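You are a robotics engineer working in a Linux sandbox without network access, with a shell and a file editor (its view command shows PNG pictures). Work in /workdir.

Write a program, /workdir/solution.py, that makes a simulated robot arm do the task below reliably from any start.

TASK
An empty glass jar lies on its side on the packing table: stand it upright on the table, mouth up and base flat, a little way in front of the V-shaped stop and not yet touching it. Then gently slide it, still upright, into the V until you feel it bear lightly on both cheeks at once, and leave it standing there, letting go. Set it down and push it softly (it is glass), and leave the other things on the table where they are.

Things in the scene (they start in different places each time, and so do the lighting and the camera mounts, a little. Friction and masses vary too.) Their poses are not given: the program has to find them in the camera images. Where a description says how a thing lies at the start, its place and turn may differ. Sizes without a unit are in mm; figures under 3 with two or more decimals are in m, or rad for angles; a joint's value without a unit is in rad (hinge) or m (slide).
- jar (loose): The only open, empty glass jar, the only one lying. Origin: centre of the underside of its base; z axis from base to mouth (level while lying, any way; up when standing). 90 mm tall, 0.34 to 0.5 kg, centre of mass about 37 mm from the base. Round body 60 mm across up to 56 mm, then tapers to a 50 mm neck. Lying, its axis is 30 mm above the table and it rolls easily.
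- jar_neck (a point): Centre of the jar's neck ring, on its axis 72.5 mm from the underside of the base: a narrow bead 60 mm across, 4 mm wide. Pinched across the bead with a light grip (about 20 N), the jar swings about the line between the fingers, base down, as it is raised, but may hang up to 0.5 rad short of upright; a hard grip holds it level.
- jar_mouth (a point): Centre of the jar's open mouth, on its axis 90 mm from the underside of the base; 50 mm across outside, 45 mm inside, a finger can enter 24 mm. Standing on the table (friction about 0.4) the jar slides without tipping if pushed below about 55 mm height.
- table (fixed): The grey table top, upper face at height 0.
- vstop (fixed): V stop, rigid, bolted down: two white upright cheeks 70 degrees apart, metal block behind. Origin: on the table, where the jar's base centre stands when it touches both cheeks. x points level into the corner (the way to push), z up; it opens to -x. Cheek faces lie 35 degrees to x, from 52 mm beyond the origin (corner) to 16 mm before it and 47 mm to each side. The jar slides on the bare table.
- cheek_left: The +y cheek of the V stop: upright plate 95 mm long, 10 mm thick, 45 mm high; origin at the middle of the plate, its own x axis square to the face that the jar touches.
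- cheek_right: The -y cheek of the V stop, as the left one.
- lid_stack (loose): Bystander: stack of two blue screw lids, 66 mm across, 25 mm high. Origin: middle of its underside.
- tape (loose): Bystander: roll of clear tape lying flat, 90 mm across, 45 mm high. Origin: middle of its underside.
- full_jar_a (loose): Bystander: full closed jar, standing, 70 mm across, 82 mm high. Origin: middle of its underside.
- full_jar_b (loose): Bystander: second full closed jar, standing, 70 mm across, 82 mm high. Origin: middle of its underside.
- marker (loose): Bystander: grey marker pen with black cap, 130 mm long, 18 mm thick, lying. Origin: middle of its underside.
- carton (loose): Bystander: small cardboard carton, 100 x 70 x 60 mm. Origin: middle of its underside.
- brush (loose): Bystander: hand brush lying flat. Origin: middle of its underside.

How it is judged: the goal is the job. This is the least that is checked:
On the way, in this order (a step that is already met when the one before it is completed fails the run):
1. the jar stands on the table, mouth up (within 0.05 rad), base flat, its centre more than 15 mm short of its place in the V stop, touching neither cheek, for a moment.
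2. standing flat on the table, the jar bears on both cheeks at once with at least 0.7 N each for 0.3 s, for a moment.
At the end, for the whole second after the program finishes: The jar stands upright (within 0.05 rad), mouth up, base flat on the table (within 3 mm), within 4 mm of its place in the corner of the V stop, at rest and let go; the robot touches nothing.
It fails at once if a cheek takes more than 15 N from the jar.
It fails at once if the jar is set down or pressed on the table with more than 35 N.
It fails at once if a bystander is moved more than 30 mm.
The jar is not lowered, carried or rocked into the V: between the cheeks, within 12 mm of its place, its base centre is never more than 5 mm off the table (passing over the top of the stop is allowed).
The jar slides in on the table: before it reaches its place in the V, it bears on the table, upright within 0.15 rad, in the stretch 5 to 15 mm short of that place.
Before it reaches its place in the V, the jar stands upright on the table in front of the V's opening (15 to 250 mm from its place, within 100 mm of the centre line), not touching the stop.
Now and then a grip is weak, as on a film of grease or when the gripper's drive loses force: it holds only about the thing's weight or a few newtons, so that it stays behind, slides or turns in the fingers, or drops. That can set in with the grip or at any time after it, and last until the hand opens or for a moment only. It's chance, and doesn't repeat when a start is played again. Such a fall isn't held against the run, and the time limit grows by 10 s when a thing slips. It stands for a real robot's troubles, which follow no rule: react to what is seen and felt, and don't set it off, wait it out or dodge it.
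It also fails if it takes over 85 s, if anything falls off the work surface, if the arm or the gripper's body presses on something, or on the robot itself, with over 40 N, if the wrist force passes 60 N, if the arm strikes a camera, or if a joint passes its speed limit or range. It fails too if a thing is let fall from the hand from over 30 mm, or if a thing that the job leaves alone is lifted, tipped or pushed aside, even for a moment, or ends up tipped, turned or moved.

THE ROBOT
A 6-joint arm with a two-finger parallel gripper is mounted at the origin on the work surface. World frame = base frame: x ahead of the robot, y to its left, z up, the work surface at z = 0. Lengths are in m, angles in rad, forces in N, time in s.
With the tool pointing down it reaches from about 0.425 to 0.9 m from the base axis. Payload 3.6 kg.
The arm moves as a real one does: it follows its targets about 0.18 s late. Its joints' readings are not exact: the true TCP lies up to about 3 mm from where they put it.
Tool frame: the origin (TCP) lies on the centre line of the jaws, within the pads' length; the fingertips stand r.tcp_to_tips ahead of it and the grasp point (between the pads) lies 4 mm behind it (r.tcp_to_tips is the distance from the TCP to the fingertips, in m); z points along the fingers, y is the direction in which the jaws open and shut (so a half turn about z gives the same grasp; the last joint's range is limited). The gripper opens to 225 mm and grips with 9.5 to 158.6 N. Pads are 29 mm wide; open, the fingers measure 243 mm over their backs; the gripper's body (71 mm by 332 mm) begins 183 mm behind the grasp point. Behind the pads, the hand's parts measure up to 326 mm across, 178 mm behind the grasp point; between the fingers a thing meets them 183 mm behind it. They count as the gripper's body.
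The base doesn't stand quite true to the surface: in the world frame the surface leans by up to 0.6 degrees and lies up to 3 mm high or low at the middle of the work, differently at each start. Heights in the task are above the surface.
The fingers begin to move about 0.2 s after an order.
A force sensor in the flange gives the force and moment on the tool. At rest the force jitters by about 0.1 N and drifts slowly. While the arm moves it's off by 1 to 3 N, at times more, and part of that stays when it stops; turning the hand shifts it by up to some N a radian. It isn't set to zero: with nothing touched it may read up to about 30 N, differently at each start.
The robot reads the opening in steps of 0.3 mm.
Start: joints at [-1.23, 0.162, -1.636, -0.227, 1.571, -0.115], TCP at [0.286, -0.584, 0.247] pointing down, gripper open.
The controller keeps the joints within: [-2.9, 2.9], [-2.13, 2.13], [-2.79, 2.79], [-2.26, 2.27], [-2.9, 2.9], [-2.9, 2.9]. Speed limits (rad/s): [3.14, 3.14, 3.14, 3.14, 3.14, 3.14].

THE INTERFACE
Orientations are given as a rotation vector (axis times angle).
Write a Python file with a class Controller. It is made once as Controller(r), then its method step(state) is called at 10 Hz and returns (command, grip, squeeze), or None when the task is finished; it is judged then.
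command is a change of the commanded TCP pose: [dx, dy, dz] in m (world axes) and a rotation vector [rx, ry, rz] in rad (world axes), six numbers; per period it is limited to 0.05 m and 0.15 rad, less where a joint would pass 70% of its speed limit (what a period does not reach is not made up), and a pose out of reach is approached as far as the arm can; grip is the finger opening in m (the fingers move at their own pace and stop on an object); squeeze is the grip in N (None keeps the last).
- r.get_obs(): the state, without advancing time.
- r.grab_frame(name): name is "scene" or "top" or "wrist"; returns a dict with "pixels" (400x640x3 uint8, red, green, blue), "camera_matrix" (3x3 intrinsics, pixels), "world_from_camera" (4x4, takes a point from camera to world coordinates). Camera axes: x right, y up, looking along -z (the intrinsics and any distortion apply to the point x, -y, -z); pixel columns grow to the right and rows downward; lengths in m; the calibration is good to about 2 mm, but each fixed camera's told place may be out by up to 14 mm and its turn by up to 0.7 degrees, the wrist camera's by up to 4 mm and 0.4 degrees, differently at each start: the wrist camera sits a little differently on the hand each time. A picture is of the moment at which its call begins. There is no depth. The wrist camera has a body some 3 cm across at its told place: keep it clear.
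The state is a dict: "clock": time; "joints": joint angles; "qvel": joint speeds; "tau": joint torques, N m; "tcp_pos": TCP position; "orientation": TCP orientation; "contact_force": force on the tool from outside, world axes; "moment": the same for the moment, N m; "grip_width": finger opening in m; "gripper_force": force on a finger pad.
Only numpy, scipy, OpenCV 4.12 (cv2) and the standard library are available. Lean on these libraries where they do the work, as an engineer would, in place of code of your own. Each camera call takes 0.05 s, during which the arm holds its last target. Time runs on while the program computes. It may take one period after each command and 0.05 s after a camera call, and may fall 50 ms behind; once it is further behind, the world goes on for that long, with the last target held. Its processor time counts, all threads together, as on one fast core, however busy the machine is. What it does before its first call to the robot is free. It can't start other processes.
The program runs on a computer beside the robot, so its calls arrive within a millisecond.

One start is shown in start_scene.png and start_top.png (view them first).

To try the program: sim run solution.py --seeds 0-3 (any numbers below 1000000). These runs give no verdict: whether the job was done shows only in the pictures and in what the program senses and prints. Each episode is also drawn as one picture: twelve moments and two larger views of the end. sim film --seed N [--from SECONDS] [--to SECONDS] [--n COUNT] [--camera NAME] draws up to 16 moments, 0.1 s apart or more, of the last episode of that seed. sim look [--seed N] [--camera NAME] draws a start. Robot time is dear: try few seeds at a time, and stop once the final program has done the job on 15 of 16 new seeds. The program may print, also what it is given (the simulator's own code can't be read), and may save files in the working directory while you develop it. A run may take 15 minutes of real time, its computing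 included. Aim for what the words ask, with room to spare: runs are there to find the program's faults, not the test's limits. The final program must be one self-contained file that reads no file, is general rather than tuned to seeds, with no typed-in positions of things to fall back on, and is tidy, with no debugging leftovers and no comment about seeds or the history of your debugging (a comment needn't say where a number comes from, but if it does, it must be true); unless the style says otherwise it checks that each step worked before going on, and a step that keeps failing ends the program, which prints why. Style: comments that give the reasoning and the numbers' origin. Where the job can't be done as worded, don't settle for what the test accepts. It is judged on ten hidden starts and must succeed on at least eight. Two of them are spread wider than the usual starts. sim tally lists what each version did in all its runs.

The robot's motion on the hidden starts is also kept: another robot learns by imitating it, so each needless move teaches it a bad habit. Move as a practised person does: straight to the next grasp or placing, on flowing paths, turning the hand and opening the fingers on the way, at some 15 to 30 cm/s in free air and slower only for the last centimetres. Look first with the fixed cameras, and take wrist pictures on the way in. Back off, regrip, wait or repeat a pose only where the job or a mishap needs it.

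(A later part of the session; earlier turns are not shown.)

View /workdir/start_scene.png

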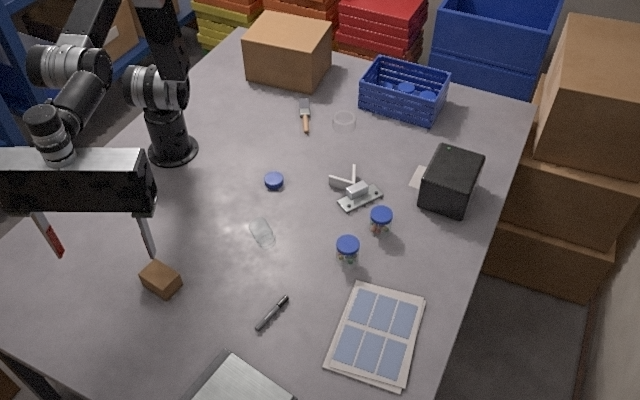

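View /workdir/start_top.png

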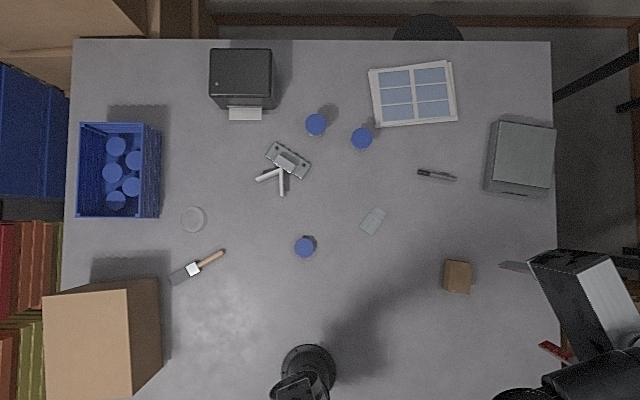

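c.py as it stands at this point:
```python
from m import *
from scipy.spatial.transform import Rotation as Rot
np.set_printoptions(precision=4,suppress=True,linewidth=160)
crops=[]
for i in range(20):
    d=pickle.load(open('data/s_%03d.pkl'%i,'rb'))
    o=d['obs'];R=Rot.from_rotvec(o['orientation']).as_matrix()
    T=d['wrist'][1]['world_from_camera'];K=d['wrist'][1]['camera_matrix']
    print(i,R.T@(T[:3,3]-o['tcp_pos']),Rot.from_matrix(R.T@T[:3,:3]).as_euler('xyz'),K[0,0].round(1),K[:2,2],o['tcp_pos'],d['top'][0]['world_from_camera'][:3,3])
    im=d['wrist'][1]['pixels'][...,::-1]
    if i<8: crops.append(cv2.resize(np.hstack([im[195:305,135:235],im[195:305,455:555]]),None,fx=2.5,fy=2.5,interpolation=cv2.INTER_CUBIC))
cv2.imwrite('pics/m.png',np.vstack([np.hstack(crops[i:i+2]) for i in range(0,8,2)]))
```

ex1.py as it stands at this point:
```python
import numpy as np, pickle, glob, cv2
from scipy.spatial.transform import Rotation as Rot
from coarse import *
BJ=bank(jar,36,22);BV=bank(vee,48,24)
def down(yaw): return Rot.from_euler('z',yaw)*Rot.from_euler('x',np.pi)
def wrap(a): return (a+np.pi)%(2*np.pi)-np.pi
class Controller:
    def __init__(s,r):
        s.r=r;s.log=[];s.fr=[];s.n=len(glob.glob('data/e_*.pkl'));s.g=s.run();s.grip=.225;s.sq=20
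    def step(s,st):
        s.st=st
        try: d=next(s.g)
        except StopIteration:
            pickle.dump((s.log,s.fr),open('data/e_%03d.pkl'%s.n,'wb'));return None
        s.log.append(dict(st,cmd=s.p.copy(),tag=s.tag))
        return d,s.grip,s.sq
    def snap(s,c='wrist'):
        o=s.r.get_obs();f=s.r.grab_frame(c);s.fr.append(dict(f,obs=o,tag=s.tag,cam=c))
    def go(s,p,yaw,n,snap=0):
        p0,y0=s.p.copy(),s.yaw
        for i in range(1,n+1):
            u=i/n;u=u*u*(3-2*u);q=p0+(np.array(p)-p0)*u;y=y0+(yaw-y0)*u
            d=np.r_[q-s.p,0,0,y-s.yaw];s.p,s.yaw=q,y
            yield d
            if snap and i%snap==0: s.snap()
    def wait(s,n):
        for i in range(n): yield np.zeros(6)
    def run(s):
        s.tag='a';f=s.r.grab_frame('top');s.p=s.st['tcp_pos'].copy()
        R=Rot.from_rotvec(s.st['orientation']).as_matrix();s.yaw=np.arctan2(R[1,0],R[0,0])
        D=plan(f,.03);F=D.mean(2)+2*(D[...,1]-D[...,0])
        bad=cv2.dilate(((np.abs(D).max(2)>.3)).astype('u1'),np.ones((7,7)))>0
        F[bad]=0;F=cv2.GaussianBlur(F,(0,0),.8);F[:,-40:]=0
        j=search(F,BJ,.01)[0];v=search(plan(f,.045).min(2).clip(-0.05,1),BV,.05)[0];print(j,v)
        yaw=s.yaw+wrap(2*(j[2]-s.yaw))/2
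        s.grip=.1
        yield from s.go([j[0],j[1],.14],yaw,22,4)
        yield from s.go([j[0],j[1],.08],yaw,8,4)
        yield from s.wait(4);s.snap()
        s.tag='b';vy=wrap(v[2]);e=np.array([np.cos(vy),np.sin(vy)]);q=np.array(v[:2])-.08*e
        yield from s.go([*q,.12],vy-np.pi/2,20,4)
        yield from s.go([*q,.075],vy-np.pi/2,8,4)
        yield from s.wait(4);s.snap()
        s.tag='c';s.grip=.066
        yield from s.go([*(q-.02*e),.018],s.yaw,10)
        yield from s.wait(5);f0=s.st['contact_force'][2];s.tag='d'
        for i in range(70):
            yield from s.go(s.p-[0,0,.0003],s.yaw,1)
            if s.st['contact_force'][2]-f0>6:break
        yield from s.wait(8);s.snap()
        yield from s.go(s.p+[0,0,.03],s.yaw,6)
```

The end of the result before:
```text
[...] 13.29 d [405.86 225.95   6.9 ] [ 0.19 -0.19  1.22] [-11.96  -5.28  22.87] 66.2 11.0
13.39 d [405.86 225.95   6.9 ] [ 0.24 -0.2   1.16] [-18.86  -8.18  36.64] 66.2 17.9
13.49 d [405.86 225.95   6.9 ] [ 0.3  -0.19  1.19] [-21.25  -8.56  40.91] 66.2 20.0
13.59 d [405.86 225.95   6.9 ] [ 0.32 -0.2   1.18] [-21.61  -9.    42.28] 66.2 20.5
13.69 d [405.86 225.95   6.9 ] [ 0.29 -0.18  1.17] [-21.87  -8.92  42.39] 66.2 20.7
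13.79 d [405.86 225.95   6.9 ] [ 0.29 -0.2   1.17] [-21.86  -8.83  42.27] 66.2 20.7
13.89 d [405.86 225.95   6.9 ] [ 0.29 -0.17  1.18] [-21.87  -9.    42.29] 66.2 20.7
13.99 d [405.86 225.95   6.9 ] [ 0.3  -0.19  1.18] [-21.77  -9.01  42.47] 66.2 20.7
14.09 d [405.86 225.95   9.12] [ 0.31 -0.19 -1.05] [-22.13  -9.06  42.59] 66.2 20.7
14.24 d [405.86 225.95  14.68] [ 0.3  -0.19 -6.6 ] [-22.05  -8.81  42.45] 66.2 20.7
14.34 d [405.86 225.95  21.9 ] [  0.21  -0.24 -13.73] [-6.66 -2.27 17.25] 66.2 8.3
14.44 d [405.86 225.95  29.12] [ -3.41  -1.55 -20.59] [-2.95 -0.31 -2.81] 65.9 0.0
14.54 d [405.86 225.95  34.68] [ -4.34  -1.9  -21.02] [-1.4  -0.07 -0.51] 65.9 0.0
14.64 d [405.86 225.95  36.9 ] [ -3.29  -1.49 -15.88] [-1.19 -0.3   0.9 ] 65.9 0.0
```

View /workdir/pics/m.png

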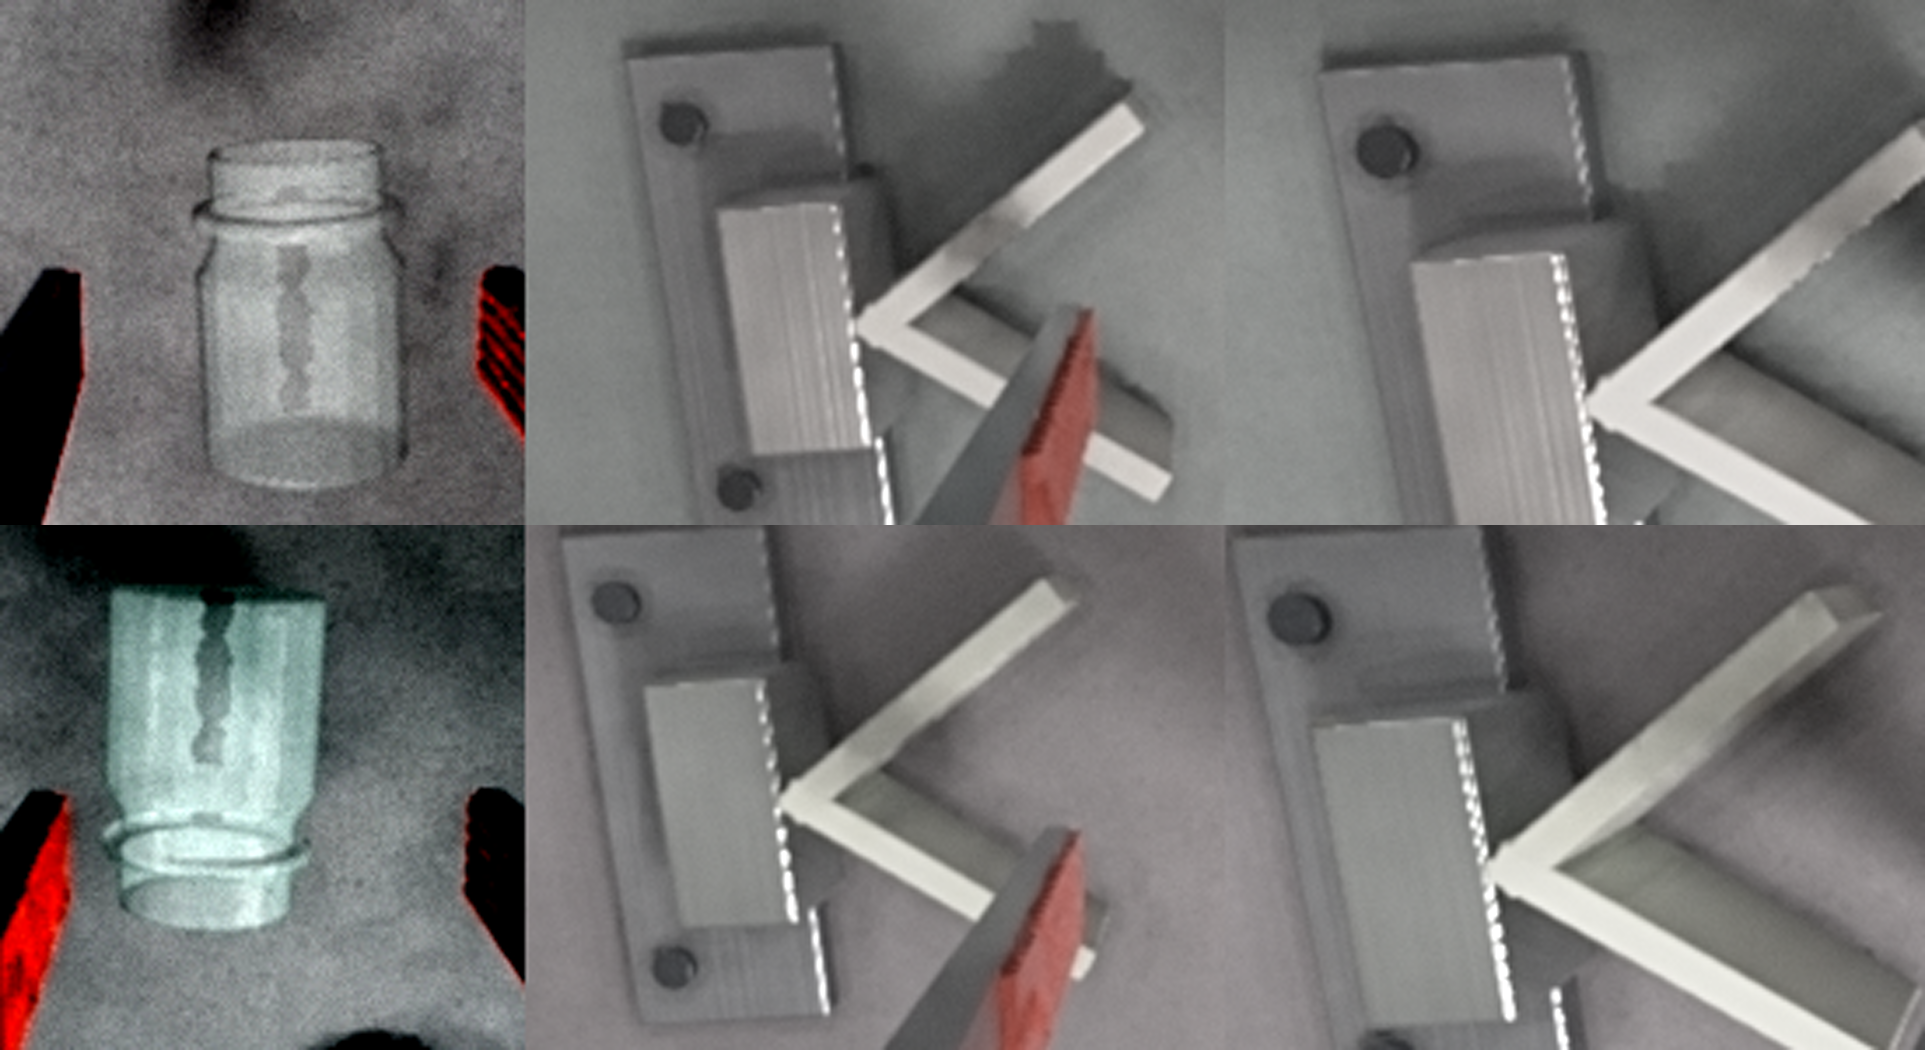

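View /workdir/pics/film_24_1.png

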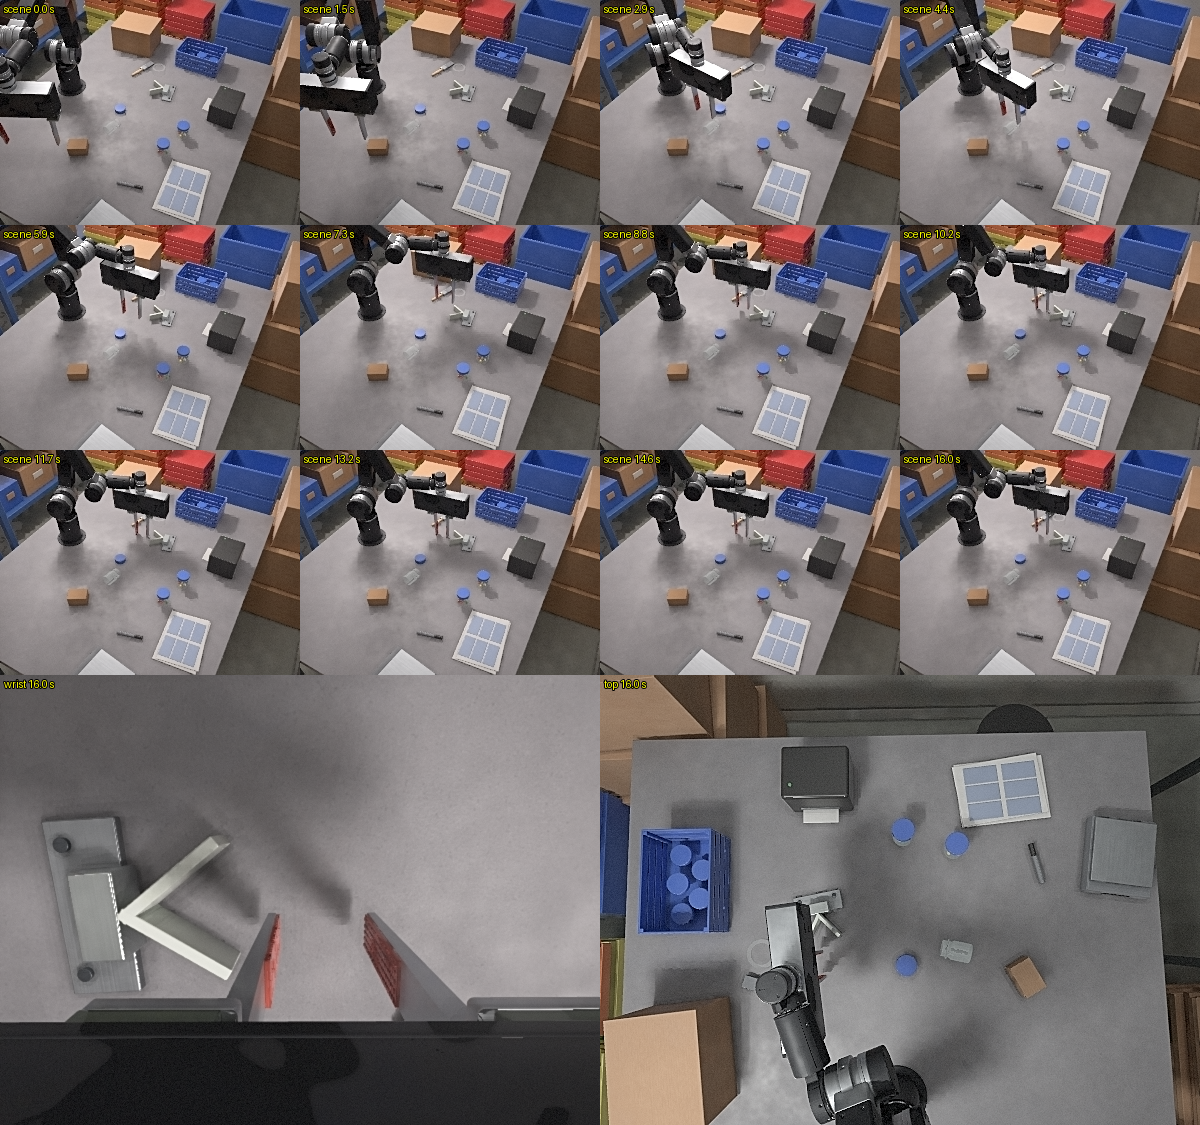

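```bash
cd /workdir; cat > vis.py <<'E'
import cv2
import numpy as np
from scipy.spatial.transform import Rotation
cv2.setNumThreads(1)
JAR_R,JAR_H,NECK_R,BEAD_AT=.030,.090,.025,.0725
CHEEK_H=.045; HALF_V=np.radians(35); CORNER=JAR_R/np.sin(HALF_V)
PAD=dict(x0=-.0145,x1=.0145,z0=.008,z1=-.085,t=.002)

def wrap(a): return (a+np.pi)%(2*np.pi)-np.pi
def heading(a): return np.array([np.cos(a),np.sin(a),0.])
def rot_z(a):
    c,s=np.cos(a),np.sin(a)
    return np.array([[c,-s,0],[s,c,0],[0,0,1.]])
def place(pose,pts): return pts@rot_z(pose[3]).T+pose[:3]
def project(f,P):
    T,K=f['world_from_camera'],f['camera_matrix']
    c=(P-T[:3,3])@T[:3,:3]
    return np.stack([K[0,2]-K[0,0]*c[...,0]/c[...,2],K[1,2]+K[1,1]*c[...,1]/c[...,2]],-1)
def sample(img,uv):
    return cv2.remap(img,uv.astype(np.float32),None,cv2.INTER_LINEAR,borderMode=cv2.BORDER_REPLICATE)
def edge(a,b,out,n):
    a,b=np.array(a,float),np.array(b,float)
    p=a+np.outer((np.arange(n)+.5)/n,b-a)
    return np.stack([p,np.tile((b-a)/np.linalg.norm(b-a),(n,1)),np.tile(out,(n,1))],1)
def jar_outline(eye,axis,base):
    v=eye-base; along=v@axis; u=v-along*axis; rho=np.linalg.norm(u); u=u/rho; w=np.cross(axis,u)
    radial=lambda a: np.multiply.outer(np.cos(a),u)+np.multiply.outer(np.sin(a),w)
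    phi=np.arccos(min(JAR_R/rho,1.)); parts=[]
    for n in (radial(phi),radial(-phi)):
        for (h0,r0),(h1,r1),k in (((.004,JAR_R),(.056,JAR_R),13),((.057,.0295),(.066,.0255),3),((.077,NECK_R),(.089,NECK_R),4)):
            parts.append(edge(base+h0*axis+r0*n,base+h1*axis+r1*n,n,k))
    for h,r,sign in ((0,JAR_R,-1),(JAR_H,NECK_R,1)):
        a=np.linspace(phi,2*np.pi-phi,16) if sign*(along-h)>0 else np.linspace(-phi,phi,16)
        a=a[2:-2]
        parts.append(np.stack([base+h*axis+r*radial(a),radial(a+np.pi/2),sign*axis+.3*radial(a)],1))
    return np.concatenate(parts)
def lying_jar(eye): return jar_outline(eye,np.array([1.,0,0]),np.array([-JAR_H/2,0,JAR_R]))
def standing_jar(eye): return jar_outline(eye,np.array([0,0,1.]),np.zeros(3))
TIP=.083
def cheek_tops(eye):
    parts=[]
    for s in (1,-1):
        t=np.array([-np.cos(HALF_V),s*np.sin(HALF_V),0]);n=np.array([np.sin(HALF_V),s*np.cos(HALF_V),0]);c=np.array([CORNER,0,CHEEK_H])
        parts+=[edge(c+.004*t,c+(TIP-.002)*t,-n,18),edge(c+.01*n-.004*t,c+.01*n+(TIP-.002)*t,n,18),edge(c+TIP*t+.002*n,c+TIP*t+.008*n,t,5)]
    return np.concatenate(parts)
def pad_outline(width):
    def outline(eye):
        parts=[];p=PAD
        for s in (1,-1):
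            y=s*width/2;yo=y+s*p['t']
            parts+=[edge([p['x0'],y,p['z0']],[p['x1'],y,p['z0']],[0,0,1],10)[1:-1],
                    edge([p['x0'],y,p['z0']],[p['x0'],y,p['z1']],[-1,0,0],14)[1:-1],
                    edge([p['x1'],yo,p['z0']],[p['x1'],yo,p['z1']],[1,0,0],14)[1:-1]]
        return np.concatenate(parts)
    return outline
def glassiness(px):
    g=np.log(px+np.float32(8))
    return cv2.transform(g,np.array([[-.67,1.33,.34]],np.float32))
def whiteness(px): return cv2.transform(np.log(px+np.float32(8)),np.full((1,3),1/3,np.float32))
def redness(px):
    p=px.astype(np.float32)
    return (p[...,0]-2*p[...,1]+p[...,2])/(p.sum(2)+30)

def fit(f,img,outline,pose,spread,contrast,reach=0,hidden=None,dbg=None):
    """returns pose, score"""
    pose=np.array(pose,float);prior=pose.copy();spread=np.array(spread,float)
    def contour(pose):
        eye=(f['world_from_camera'][:3,3]-pose[:3])@rot_z(pose[3])
        o=outline(eye);p=o[:,0]
        uv,ut,uo=(project(f,place(pose,q)) for q in (p,p+1e-4*o[:,1],p+1e-4*o[:,2]))
        t=ut-uv;t/=np.linalg.norm(t,axis=1,keepdims=True)
        n=t[:,::-1]*[1,-1];n*=np.sign((n*(uo-uv)).sum(1))[:,None]
        return p,uv,n,t
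    def step_across(uv,n):
        return (sample(img,uv-n)-sample(img,uv+n))
    def seen(uv):
        return np.ones(uv.shape[:-1]) if hidden is None else 1.-sample(hidden,uv)
    def jac(pose,p):
        uv=project(f,place(pose,p))
        return np.stack([(project(f,place(pose+d,p))-uv)/1e-4 for d in 1e-4*np.eye(4)],-1)
    if reach:
        p,uv,n,t=contour(pose)
        g=np.arange(-reach,reach+1,2.);sh=np.stack(np.meshgrid(g,g),-1).reshape(-1,2)
        q=uv[:,None]+sh
        sc=(np.tanh(step_across(q,1.5*n[:,None])/contrast)*seen(q)).mean(0)
        pose[:2]+=np.linalg.solve(jac(pose,p).mean(0)[:,:2],sh[sc.argmax()]);prior[:2]=pose[:2]
    for window in (4,3,2,1.5):
        p,uv,n,t=contour(pose)
        off=np.arange(-window,window+.01,.25)
        q=uv[:,None]+off[:,None]*n[:,None]
        r=np.mean([step_across(q+k*t[:,None],n[:,None]) for k in (-1,0,1)],0)
        k=(r*(1-.3*(off/window)**2)).argmax(1);peak=r[np.arange(len(r)),k]
        w0=np.tanh(np.maximum(peak,0)/contrast)**2*seen(q).min(1)
        J=np.einsum('ni,nij->nj',n,jac(pose,p))*spread;d=off[k];x=np.zeros(4)
        for _ in range(4):
            w=w0/(1+((d-J@x)/(window/3))**2)
            x=np.linalg.solve(J.T@(J*w[:,None])+2*np.eye(4),J.T@(w*d)+2*(prior-pose)/spread)
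        pose+=x*spread
    p,uv,n,t=contour(pose);v=seen(uv[:,None])[:,0]
    e=np.tanh(step_across(uv[:,None],n[:,None])[:,0]/contrast)
    if dbg is not None: dbg.append((uv,e,v,d-J@x,w))
    return pose,float((e*v).sum()/max(v.sum(),.7*len(v)))
E
cat > t1.py <<'E'
from vis import *
import vis,pickle,time
np.set_printoptions(precision=2,suppress=True,linewidth=200)
def toolframe(f,o):
    T=np.eye(4);T[:3,:3]=Rotation.from_rotvec(o['orientation']).as_matrix();T[:3,3]=o['tcp_pos']
    return dict(f,world_from_camera=np.linalg.inv(T)@f['world_from_camera'])
def draw(px,dbg,z=4,m=15):
    uv,e,v=dbg[:3];a=(uv.min(0)-m).astype(int).clip(0);b=(uv.max(0)+m).astype(int)
    im=cv2.resize(px[a[1]:b[1],a[0]:b[0],::-1],None,fx=z,fy=z,interpolation=cv2.INTER_CUBIC)
    for p,ee,vv in zip(uv,e,v): cv2.circle(im,tuple(((p-a+.5)*z).astype(int)),1,(255,0,0) if vv<.5 else (0,255,0) if ee>.3 else (0,0,255),-1)
    return im
if __name__=='__main__':
  R=[];res=[];ims=[]
  for i in range(20):
    d=pickle.load(open('data/s_%03d.pkl'%i,'rb'));f=toolframe(d['wrist'][1],d['obs']);g=[]
    t=time.time();p,s=fit(f,cv2.GaussianBlur(redness(f['pixels']),(0,0),.8),pad_outline(d['obs']['grip_width']),[0,0,0,0],[.004,.004,.004,.007],.05,8,dbg=g)
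    print(i,p*1e3,round(s,2),round(time.time()-t,3));R.append(p);res.append(g[0][3])
    if i<4: ims.append(cv2.resize(draw(f['pixels'],g[0]),(1700,450)))
  print(np.mean(R,0)*1e3,np.std(R,0)*1e3);print(np.mean(res,0).reshape(2,-1))
  cv2.imwrite('pics/m.png',np.vstack(ims))
E
python3 t1.py
```

View /workdir/pics/m.png

```text
0 [-3.67  0.89 -4.52 -2.6 ] 0.78 0.048
1 [-2.42 -2.19 -3.3  -0.26] 0.69 0.042
2 [-3.18  1.64 -2.62  1.69] 0.84 0.037
3 [ 0.24  0.1  -4.86  2.93] 0.85 0.03
4 [ 1.98  1.1   0.22 -4.32] 0.75 0.032
5 [ 3.89  1.53 -1.98  2.44] 0.8 0.028
6 [ 0.04  2.35 -4.92 -4.89] 0.78 0.03
7 [ 0.04 -0.18 -4.37  0.61] 0.85 0.027
8 [-0.93  0.46 -3.67 -1.91] 0.7 0.027
9 [ 1.38  2.71 -3.64 -0.65] 0.64 0.026
10 [-2.17 -2.12 -1.18 -1.39] 0.79 0.026
11 [-2.52  3.36 -2.1  -2.99] 0.79 0.025
12 [ 1.93 -0.16 -5.7  -0.96] 0.85 0.027
13 [-0.06  3.31 -4.59  0.61] 0.75 0.031
14 [-1.32  1.   -3.33  1.54] 0.83 0.029
15 [ 0.08 -3.28 -5.02  1.39] 0.78 0.027
16 [-3.26 -0.78 -1.02  0.2 ] 0.62 0.031
17 [ 2.03  0.56 -5.87  0.12] 0.8 0.026
18 [-1.99  2.48 -3.35  1.61] 0.77 0.031
19 [ 0.2  -1.3  -2.94  1.31] 0.83 0.024
[-0.49  0.57 -3.44 -0.28] [2.02 1.81 1.59 2.13]
[[-0.21 -0.23 -0.27 -0.22 -0.22 -0.3  -0.24 -0.18 -0.58 -0.66 -0.63 -0.63 -0.6  -0.6  -0.61 -0.64 -0.6  -0.64 -0.6  -0.6  -0.84 -0.79 -0.81 -0.86 -0.92 -0.82 -0.98 -0.91 -1.01 -0.92 -0.97 -1.01]
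 [-0.25 -0.17 -0.15 -0.17 -0.11 -0.15 -0.11 -0.03 -0.56 -0.57 -0.65 -0.65 -0.65 -0.69 -0.66 -0.66 -0.73 -0.7  -0.72 -0.77 -0.53 -0.52 -0.57 -0.56 -0.54 -0.55 -0.49 -0.5  -0.5  -0.53 -0.54 -0.55]]
```

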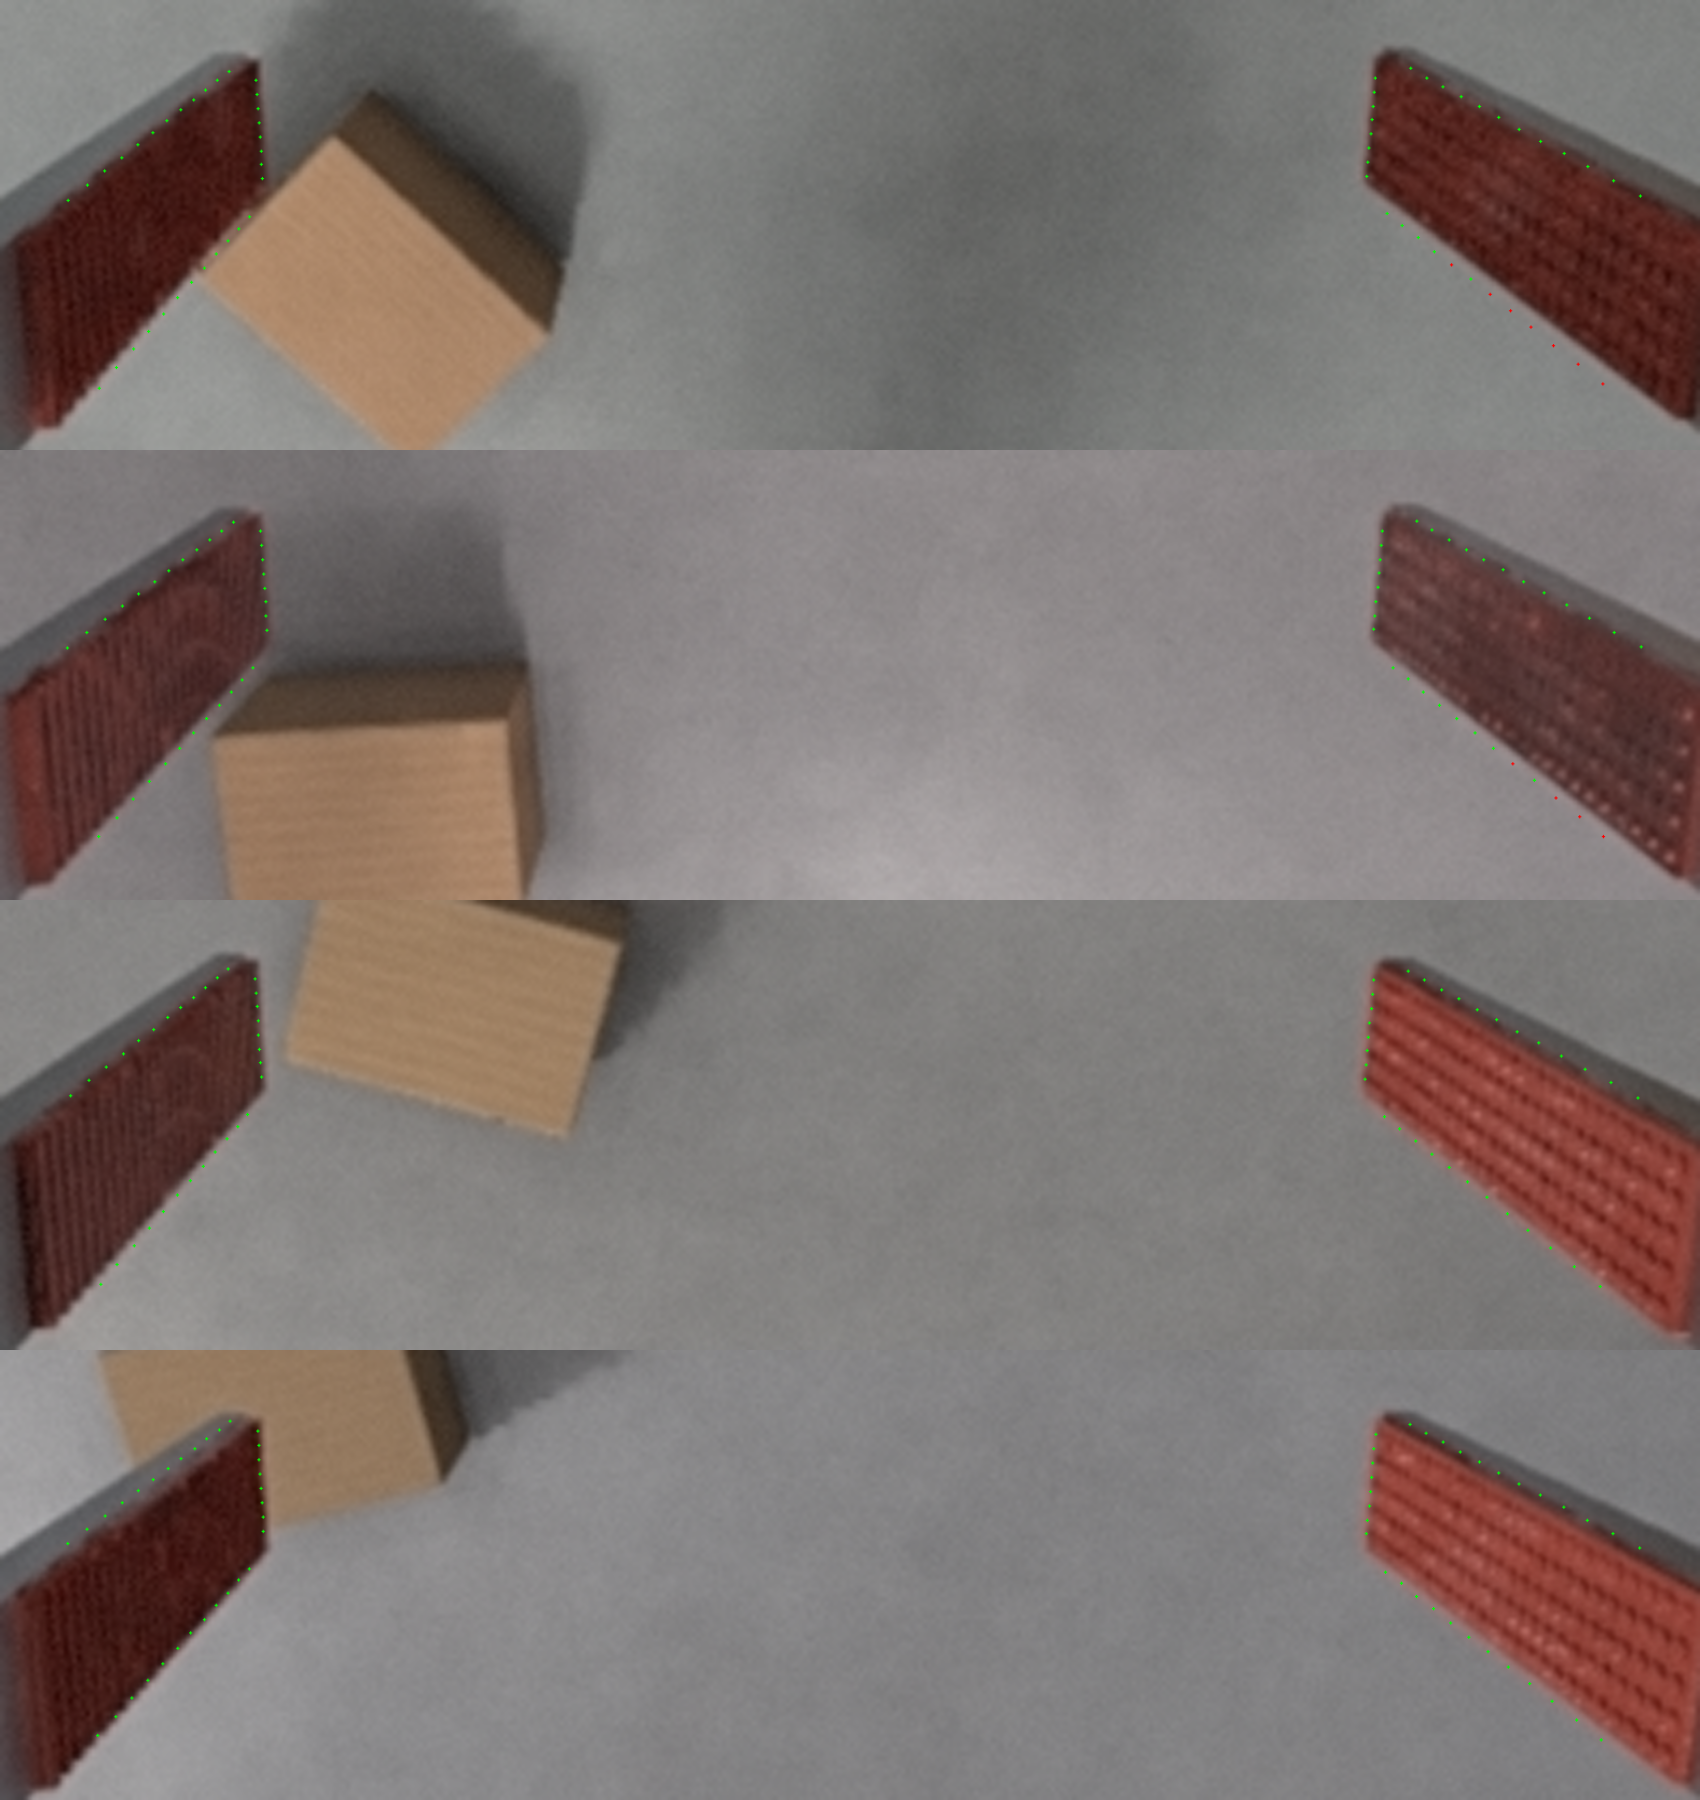

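```bash
cd /workdir; cat >> vis.py <<'E'
def hand_mask(f,width):
    """f in tool frame"""
    m=np.zeros(f['pixels'].shape[:2],np.float32);m[284:]=1
    for s in (1,-1):
        box=np.array([[x,s*(width/2+y),z] for x in(-.0145,.0145) for y,z in((0,.008),(.009,.008),(0,-.17),(.02,-.17))])
        cv2.fillConvexPoly(m,cv2.convexHull(project(f,box).round().astype(np.int32)),1)
    return cv2.dilate(m,np.ones((5,5),np.uint8))
E
sed -i 's/PAD=dict.*/PAD=dict(x0=-.014,x1=.014,z0=.008,z1=-.085,t=.001)/' vis.py
cat > t2.py <<'E'
from t1 import *
ims=[]
for n,(j,v) in enumerate([((.472,-.262,0,5.585),(.589+.02,.278,0,6.152)),((.427,-.172,0,1.396),(.525,.241,0,.131))]):
    log,fr=pickle.load(open('data/e_%03d.pkl'%n,'rb'))
    d=pickle.load(open('data/s_%03d.pkl'%n,'rb'));d['wrist'][1]['obs']=d['obs']
    for k,f in enumerate([d['wrist'][1],fr[7],fr[15],fr[16]]):
        p,s=fit(toolframe(f,f['obs']),cv2.GaussianBlur(redness(f['pixels']),(0,0),.8),pad_outline(f['obs']['grip_width']),[0,0,0,0],[.004,.004,.004,.007],.05,8)
        print('pad',f['obs']['grip_width'],p*1e3,s)
    for k,f in enumerate(fr):
        h=hand_mask(toolframe(f,f['obs']),f['obs']['grip_width']);g=[]
        if 2<=k<=7:
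            for fl in (0,np.pi):
                t=time.time();p,s=fit(f,cv2.GaussianBlur(glassiness(f['pixels']),(0,0),.8),lying_jar,np.array(j)+[0,0,0,fl],[.01,.01,.01,.15],.04,30,h,g)
                print(k,'jar',f['obs']['tcp_pos'],p*1e3,round(s,2),round(time.time()-t,3))
            if k in(4,7): ims.append(cv2.resize(draw(f['pixels'],g[0]),(400,500)))
        if k>=11:
            p,s=fit(f,cv2.GaussianBlur(whiteness(f['pixels']),(0,0),.6),cheek_tops,v,[.01,.01,.01,.15],.15,30,h,g)
            print(k,'V',f['obs']['tcp_pos'],p*1e3,round(s,2))
            if k in(12,16): ims.append(cv2.resize(draw(f['pixels'],g[0]),(400,500)))
cv2.imwrite('pics/m.png',np.vstack([np.hstack(ims[:4]),np.hstack(ims[4:])]))
E
python3 t1.py | tail -3; python3 t2.py
```

View /workdir/pics/m.png

```text
[-0.18  0.58 -3.67  1.24] [1.63 1.73 1.51 2.27]
[[-0.08 -0.17 -0.17 -0.12 -0.07 -0.2  -0.15 -0.06 -0.33 -0.39 -0.38 -0.34 -0.37 -0.35 -0.33 -0.31 -0.3  -0.3  -0.3  -0.3  -0.52 -0.48 -0.48 -0.56 -0.59 -0.54 -0.65 -0.63 -0.65 -0.63 -0.57 -0.63]
 [-0.13 -0.1  -0.09 -0.12 -0.1  -0.08 -0.03 -0.   -0.12 -0.08 -0.18 -0.16 -0.17 -0.18 -0.13 -0.22 -0.21 -0.19 -0.19 -0.22 -0.32 -0.23 -0.23 -0.26 -0.23 -0.21 -0.21 -0.15 -0.13 -0.03 -0.13 -0.14]]
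pad 0.224924 [-2.2   0.93 -4.39 -2.21] 0.9325194675475359
pad 0.099997 [-0.73  1.14 -3.75 -0.95] 0.9049455057829618
pad 0.099997 [-0.35  1.5  -3.72 -1.27] 0.8555228495970368
pad 0.066203 [ 0.02  1.12 -2.74 -2.87] 0.8328992777969688
2 jar [ 0.37 -0.44  0.2 ] [ 450.26 -253.71   -4.94 5651.52] 0.39 0.045
2 jar [ 0.37 -0.44  0.2 ] [ 463.3  -234.22    0.4  8757.25] 0.35 0.048
3 jar [ 0.42 -0.35  0.17] [ 454.27 -264.38    1.66 5646.86] 0.28 0.045
3 jar [ 0.42 -0.35  0.17] [ 452.87 -263.96   -0.94 8705.11] 0.3 0.053
4 jar [ 0.46 -0.29  0.15] [ 454.99 -263.68   -6.78 5619.98] 0.32 0.043
4 jar [ 0.46 -0.29  0.15] [ 459.   -257.89   -4.51 8824.96] 0.38 0.048
5 jar [ 0.47 -0.26  0.13] [ 457.73 -260.79   -7.58 5623.44] 0.35 0.039
5 jar [ 0.47 -0.26  0.13] [ 461.47 -256.44   -2.41 8740.5 ] 0.3 0.043
6 jar [ 0.47 -0.26  0.09] [ 457.71 -261.16   -7.24 5632.62] 0.37 0.033
6 jar [ 0.47 -0.26  0.09] [ 458.98 -258.54   -3.38 8833.68] 0.43 0.039
7 jar [ 0.47 -0.26  0.08] [ 454.68 -263.86   -8.6  5629.24] 0.37 0.044
7 jar [ 0.47 -0.26  0.08] [ 454.73 -264.08   -1.89 8647.53] 0.47 0.041
11 V [0.5  0.18 0.11] [ 632.35  278.55   -0.48 6149.3 ] 0.14
12 V [0.51 0.27 0.12] [ 577.06  289.94    0.76 6220.03] 0.57
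13 V [0.51 0.29 0.11] [ 578.02  290.22    0.06 6217.39] 0.53
14 V [0.51 0.29 0.08] [ 583.26  293.44    1.06 6219.1 ] 0.4
15 V [0.51 0.29 0.08] [ 581.6   292.38    0.5  6213.5 ] 0.47
16 V [0.49 0.29 0.01] [ 585.49  257.7    -0.33 6220.95] 0.35
pad 0.224924 [-1.42 -2.12 -3.25 -1.1 ] 0.7987073361873627
pad 0.099997 [-0.05 -1.98 -2.15 -0.8 ] 0.7488952046260238
pad 0.099997 [ 0.02 -2.02 -1.98 -0.21] 0.7358410093002021
pad 0.066203 [ 0.69 -2.33 -1.01 -1.97] 0.6770756007172167
2 jar [ 0.35 -0.4   0.2 ] [ 397.65 -216.69   -0.16 1394.11] 0.06 0.039
2 jar [ 0.35 -0.4   0.2 ] [ 392.29 -217.68   -0.23 4536.96] 0.08 0.038
3 jar [ 0.39 -0.29  0.17] [ 439.25 -185.44    0.21 1350.6 ] 0.46 0.035
3 jar [ 0.39 -0.29  0.17] [ 397.86 -215.43    0.64 4486.54] 0.31 0.037
4 jar [ 0.42 -0.2   0.15] [ 440.19 -184.68   -9.32 1354.8 ] 0.8 0.044
4 jar [ 0.42 -0.2   0.15] [ 439.31 -187.53   -7.08 4624.35] 0.59 0.041
5 jar [ 0.43 -0.17  0.13] [ 440.68 -184.56  -12.12 1354.24] 0.9 0.044
5 jar [ 0.43 -0.17  0.13] [ 436.91 -202.18   -5.79 4494.1 ] 0.5 0.042
6 jar [ 0.43 -0.17  0.09] [ 440.39 -186.43   -6.95 1353.22] 0.87 0.039
6 jar [ 0.43 -0.17  0.09] [ 439.99 -188.84   -5.17 4617.59] 0.57 0.04
7 jar [ 0.43 -0.17  0.08] [ 440.34 -186.57   -6.5  1355.26] 0.88 0.043
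7 jar [ 0.43 -0.17  0.08] [ 439.95 -189.08   -4.28 4625.66] 0.57 0.04
11 V [0.42 0.15 0.11] [519.98 246.     0.09 174.2 ] 0.21
12 V [0.42 0.22 0.12] [497.04 221.98  -3.1  190.33] 0.99
13 V [0.43 0.23 0.11] [497.14 222.    -3.45 189.87] 0.98
14 V [0.43 0.23 0.08] [497.26 222.11  -3.66 187.8 ] 0.98
15 V [0.43 0.23 0.08] [497.44 222.26  -4.21 186.05] 0.98
16 V [0.41 0.23 0.01] [508.63 216.25  -1.68 191.4 ] 0.42
```

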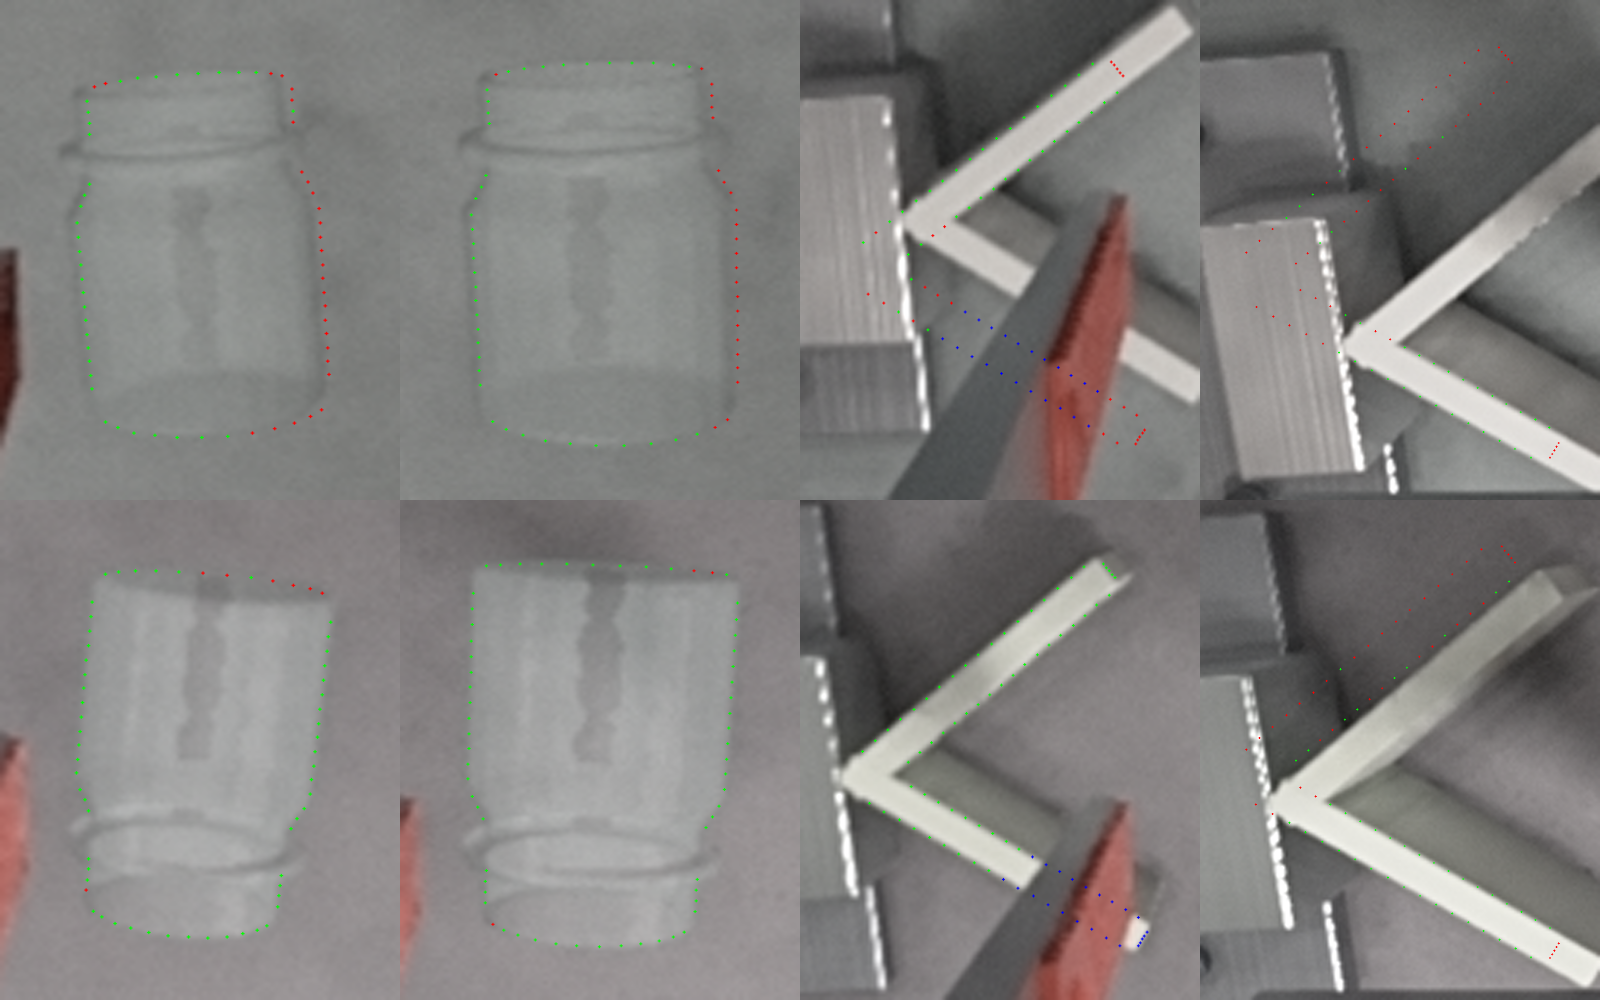

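```bash
cd /workdir; python3 - <<'E'
s=open('vis.py').read()
s=s.replace('''    def step_across(uv,n):
        return (sample(img,uv-n)-sample(img,uv+n))
''','''    def step_across(uv,n):
        if img.ndim==2: return (sample(img,uv-n)-sample(img,uv+n))
        S=sample(img,uv);n=n/np.linalg.norm(n,axis=-1,keepdims=True)
        across=S[...,0]*n[...,0]**2+2*S[...,1]*n[...,0]*n[...,1]+S[...,2]*n[...,1]**2
        return np.sqrt(np.maximum(across,0))-np.sqrt(np.maximum(S[...,0]+S[...,2]-across,0))
''')
s=s.replace('''    return np.concatenate(parts)
def lying''','''    a=np.linspace(-phi,phi,16)[2:-2]
    parts.append(np.stack([base+BEAD_AT*axis+JAR_R*radial(a),radial(a+np.pi/2),axis+0*radial(a)],1))
    return np.concatenate(parts)
def lying''')
s+='''
def tensor(px,sig=.8,k=2.):
    g=cv2.GaussianBlur(cv2.transform(np.log(px+np.float32(8)),np.array([[.33,.34,.33],[-k,k,0]],np.float32)),(0,0),sig)
    gx,gy=(cv2.Sobel(g,-1,a,1-a,scale=.25) for a in (1,0))
    add=lambda m: m[...,0]+m[...,1]
    return cv2.GaussianBlur(cv2.merge([add(gx*gx),add(gx*gy),add(gy*gy)]),(0,0),.7)
'''
open('vis.py','w').write(s)
s=open('t2.py').read()
s=s.replace("cv2.GaussianBlur(glassiness(f['pixels']),(0,0),.8)","tensor(f['pixels'])").replace(".589+.02,.278",".589-.02,.280").replace(".525,.241",".485,.236").replace('.04,30','.025,30')
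open('t2.py','w').write(s)
E
python3 t2.py
```

View /workdir/pics/m.png

```text
pad 0.224924 [-2.2   0.93 -4.39 -2.21] 0.9325194675475359
pad 0.099997 [-0.73  1.14 -3.75 -0.95] 0.9049455057829618
pad 0.099997 [-0.35  1.5  -3.72 -1.27] 0.8555228495970368
pad 0.066203 [ 0.02  1.12 -2.74 -2.87] 0.8328992777969688
2 jar [ 0.37 -0.44  0.2 ] [ 458.51 -256.53   -5.21 5636.74] 0.51 0.067
2 jar [ 0.37 -0.44  0.2 ] [ 448.45 -222.39    0.65 8740.5 ] 0.24 0.076
3 jar [ 0.42 -0.35  0.17] [ 457.44 -260.32   -2.76 5573.71] 0.47 0.074
3 jar [ 0.42 -0.35  0.17] [ 435.4  -239.67   -3.19 8590.95] 0.34 0.08
4 jar [ 0.46 -0.29  0.15] [ 457.74 -260.46  -10.25 5626.68] 0.66 0.072
4 jar [ 0.46 -0.29  0.15] [ 457.09 -260.58   -4.36 8755.77] 0.44 0.076
5 jar [ 0.47 -0.26  0.13] [ 457.13 -261.38  -11.69 5622.95] 0.71 0.089
5 jar [ 0.47 -0.26  0.13] [ 456.83 -261.33   -4.59 8728.92] 0.44 0.086
6 jar [ 0.47 -0.26  0.09] [ 457.   -261.65  -11.51 5629.96] 0.72 0.075
6 jar [ 0.47 -0.26  0.09] [ 456.73 -261.24   -4.04 8742.67] 0.46 0.073
7 jar [ 0.47 -0.26  0.08] [ 456.64 -261.49  -11.02 5625.52] 0.7 0.078
7 jar [ 0.47 -0.26  0.08] [ 456.7  -261.68   -3.14 8733.21] 0.45 0.079
11 V [0.5  0.18 0.11] [ 558.19  279.12   -0.46 6173.1 ] 0.22
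12 V [0.51 0.27 0.12] [ 557.93  278.17    1.66 6219.42] 0.99
13 V [0.51 0.29 0.11] [ 558.15  278.1     1.72 6218.09] 0.99
14 V [0.51 0.29 0.08] [ 558.02  278.09    1.67 6218.61] 0.94
15 V [0.51 0.29 0.08] [ 558.02  278.16    1.54 6218.67] 0.94
16 V [0.49 0.29 0.01] [ 558.04  278.62    1.19 6219.25] 0.97
pad 0.224924 [-1.42 -2.12 -3.25 -1.1 ] 0.7987073361873627
pad 0.099997 [-0.05 -1.98 -2.15 -0.8 ] 0.7488952046260238
pad 0.099997 [ 0.02 -2.02 -1.98 -0.21] 0.7358410093002021
pad 0.066203 [ 0.69 -2.33 -1.01 -1.97] 0.6770756007172167
2 jar [ 0.35 -0.4   0.2 ] [ 403.81 -218.38   -0.02 1397.19] 0.03 0.073
2 jar [ 0.35 -0.4   0.2 ] [ 389.81 -217.25   -0.02 4537.53] 0.05 0.076
3 jar [ 0.39 -0.29  0.17] [ 439.35 -185.65   -0.07 1349.13] 0.38 0.08
3 jar [ 0.39 -0.29  0.17] [ 435.12 -203.96    0.53 4490.25] 0.29 0.076
4 jar [ 0.42 -0.2   0.15] [ 440.18 -185.3    -8.   1352.08] 0.77 0.076
4 jar [ 0.42 -0.2   0.15] [ 436.03 -203.52   -8.49 4487.41] 0.55 0.074
5 jar [ 0.43 -0.17  0.13] [ 440.84 -184.58  -12.08 1350.75] 0.81 0.076
5 jar [ 0.43 -0.17  0.13] [ 436.35 -204.49   -7.8  4483.24] 0.58 0.077
6 jar [ 0.43 -0.17  0.09] [ 440.59 -186.09   -7.59 1349.41] 0.84 0.08
6 jar [ 0.43 -0.17  0.09] [ 436.27 -204.46   -7.59 4475.07] 0.6 0.076
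7 jar [ 0.43 -0.17  0.08] [ 440.54 -186.36   -6.93 1350.32] 0.84 0.063
7 jar [ 0.43 -0.17  0.08] [ 436.31 -204.51   -7.08 4480.16] 0.59 0.051
11 V [0.42 0.15 0.11] [496.52 222.62   0.31 169.58] 0.18
12 V [0.42 0.22 0.12] [497.16 222.09  -3.44 190.33] 0.99
13 V [0.43 0.23 0.11] [497.05 221.91  -3.03 189.24] 0.98
14 V [0.43 0.23 0.08] [497.3  222.12  -3.81 188.08] 0.98
15 V [0.43 0.23 0.08] [497.41 222.25  -4.12 186.57] 0.98
16 V [0.41 0.23 0.01] [497.54 222.11  -3.33 192.81] 0.89
```

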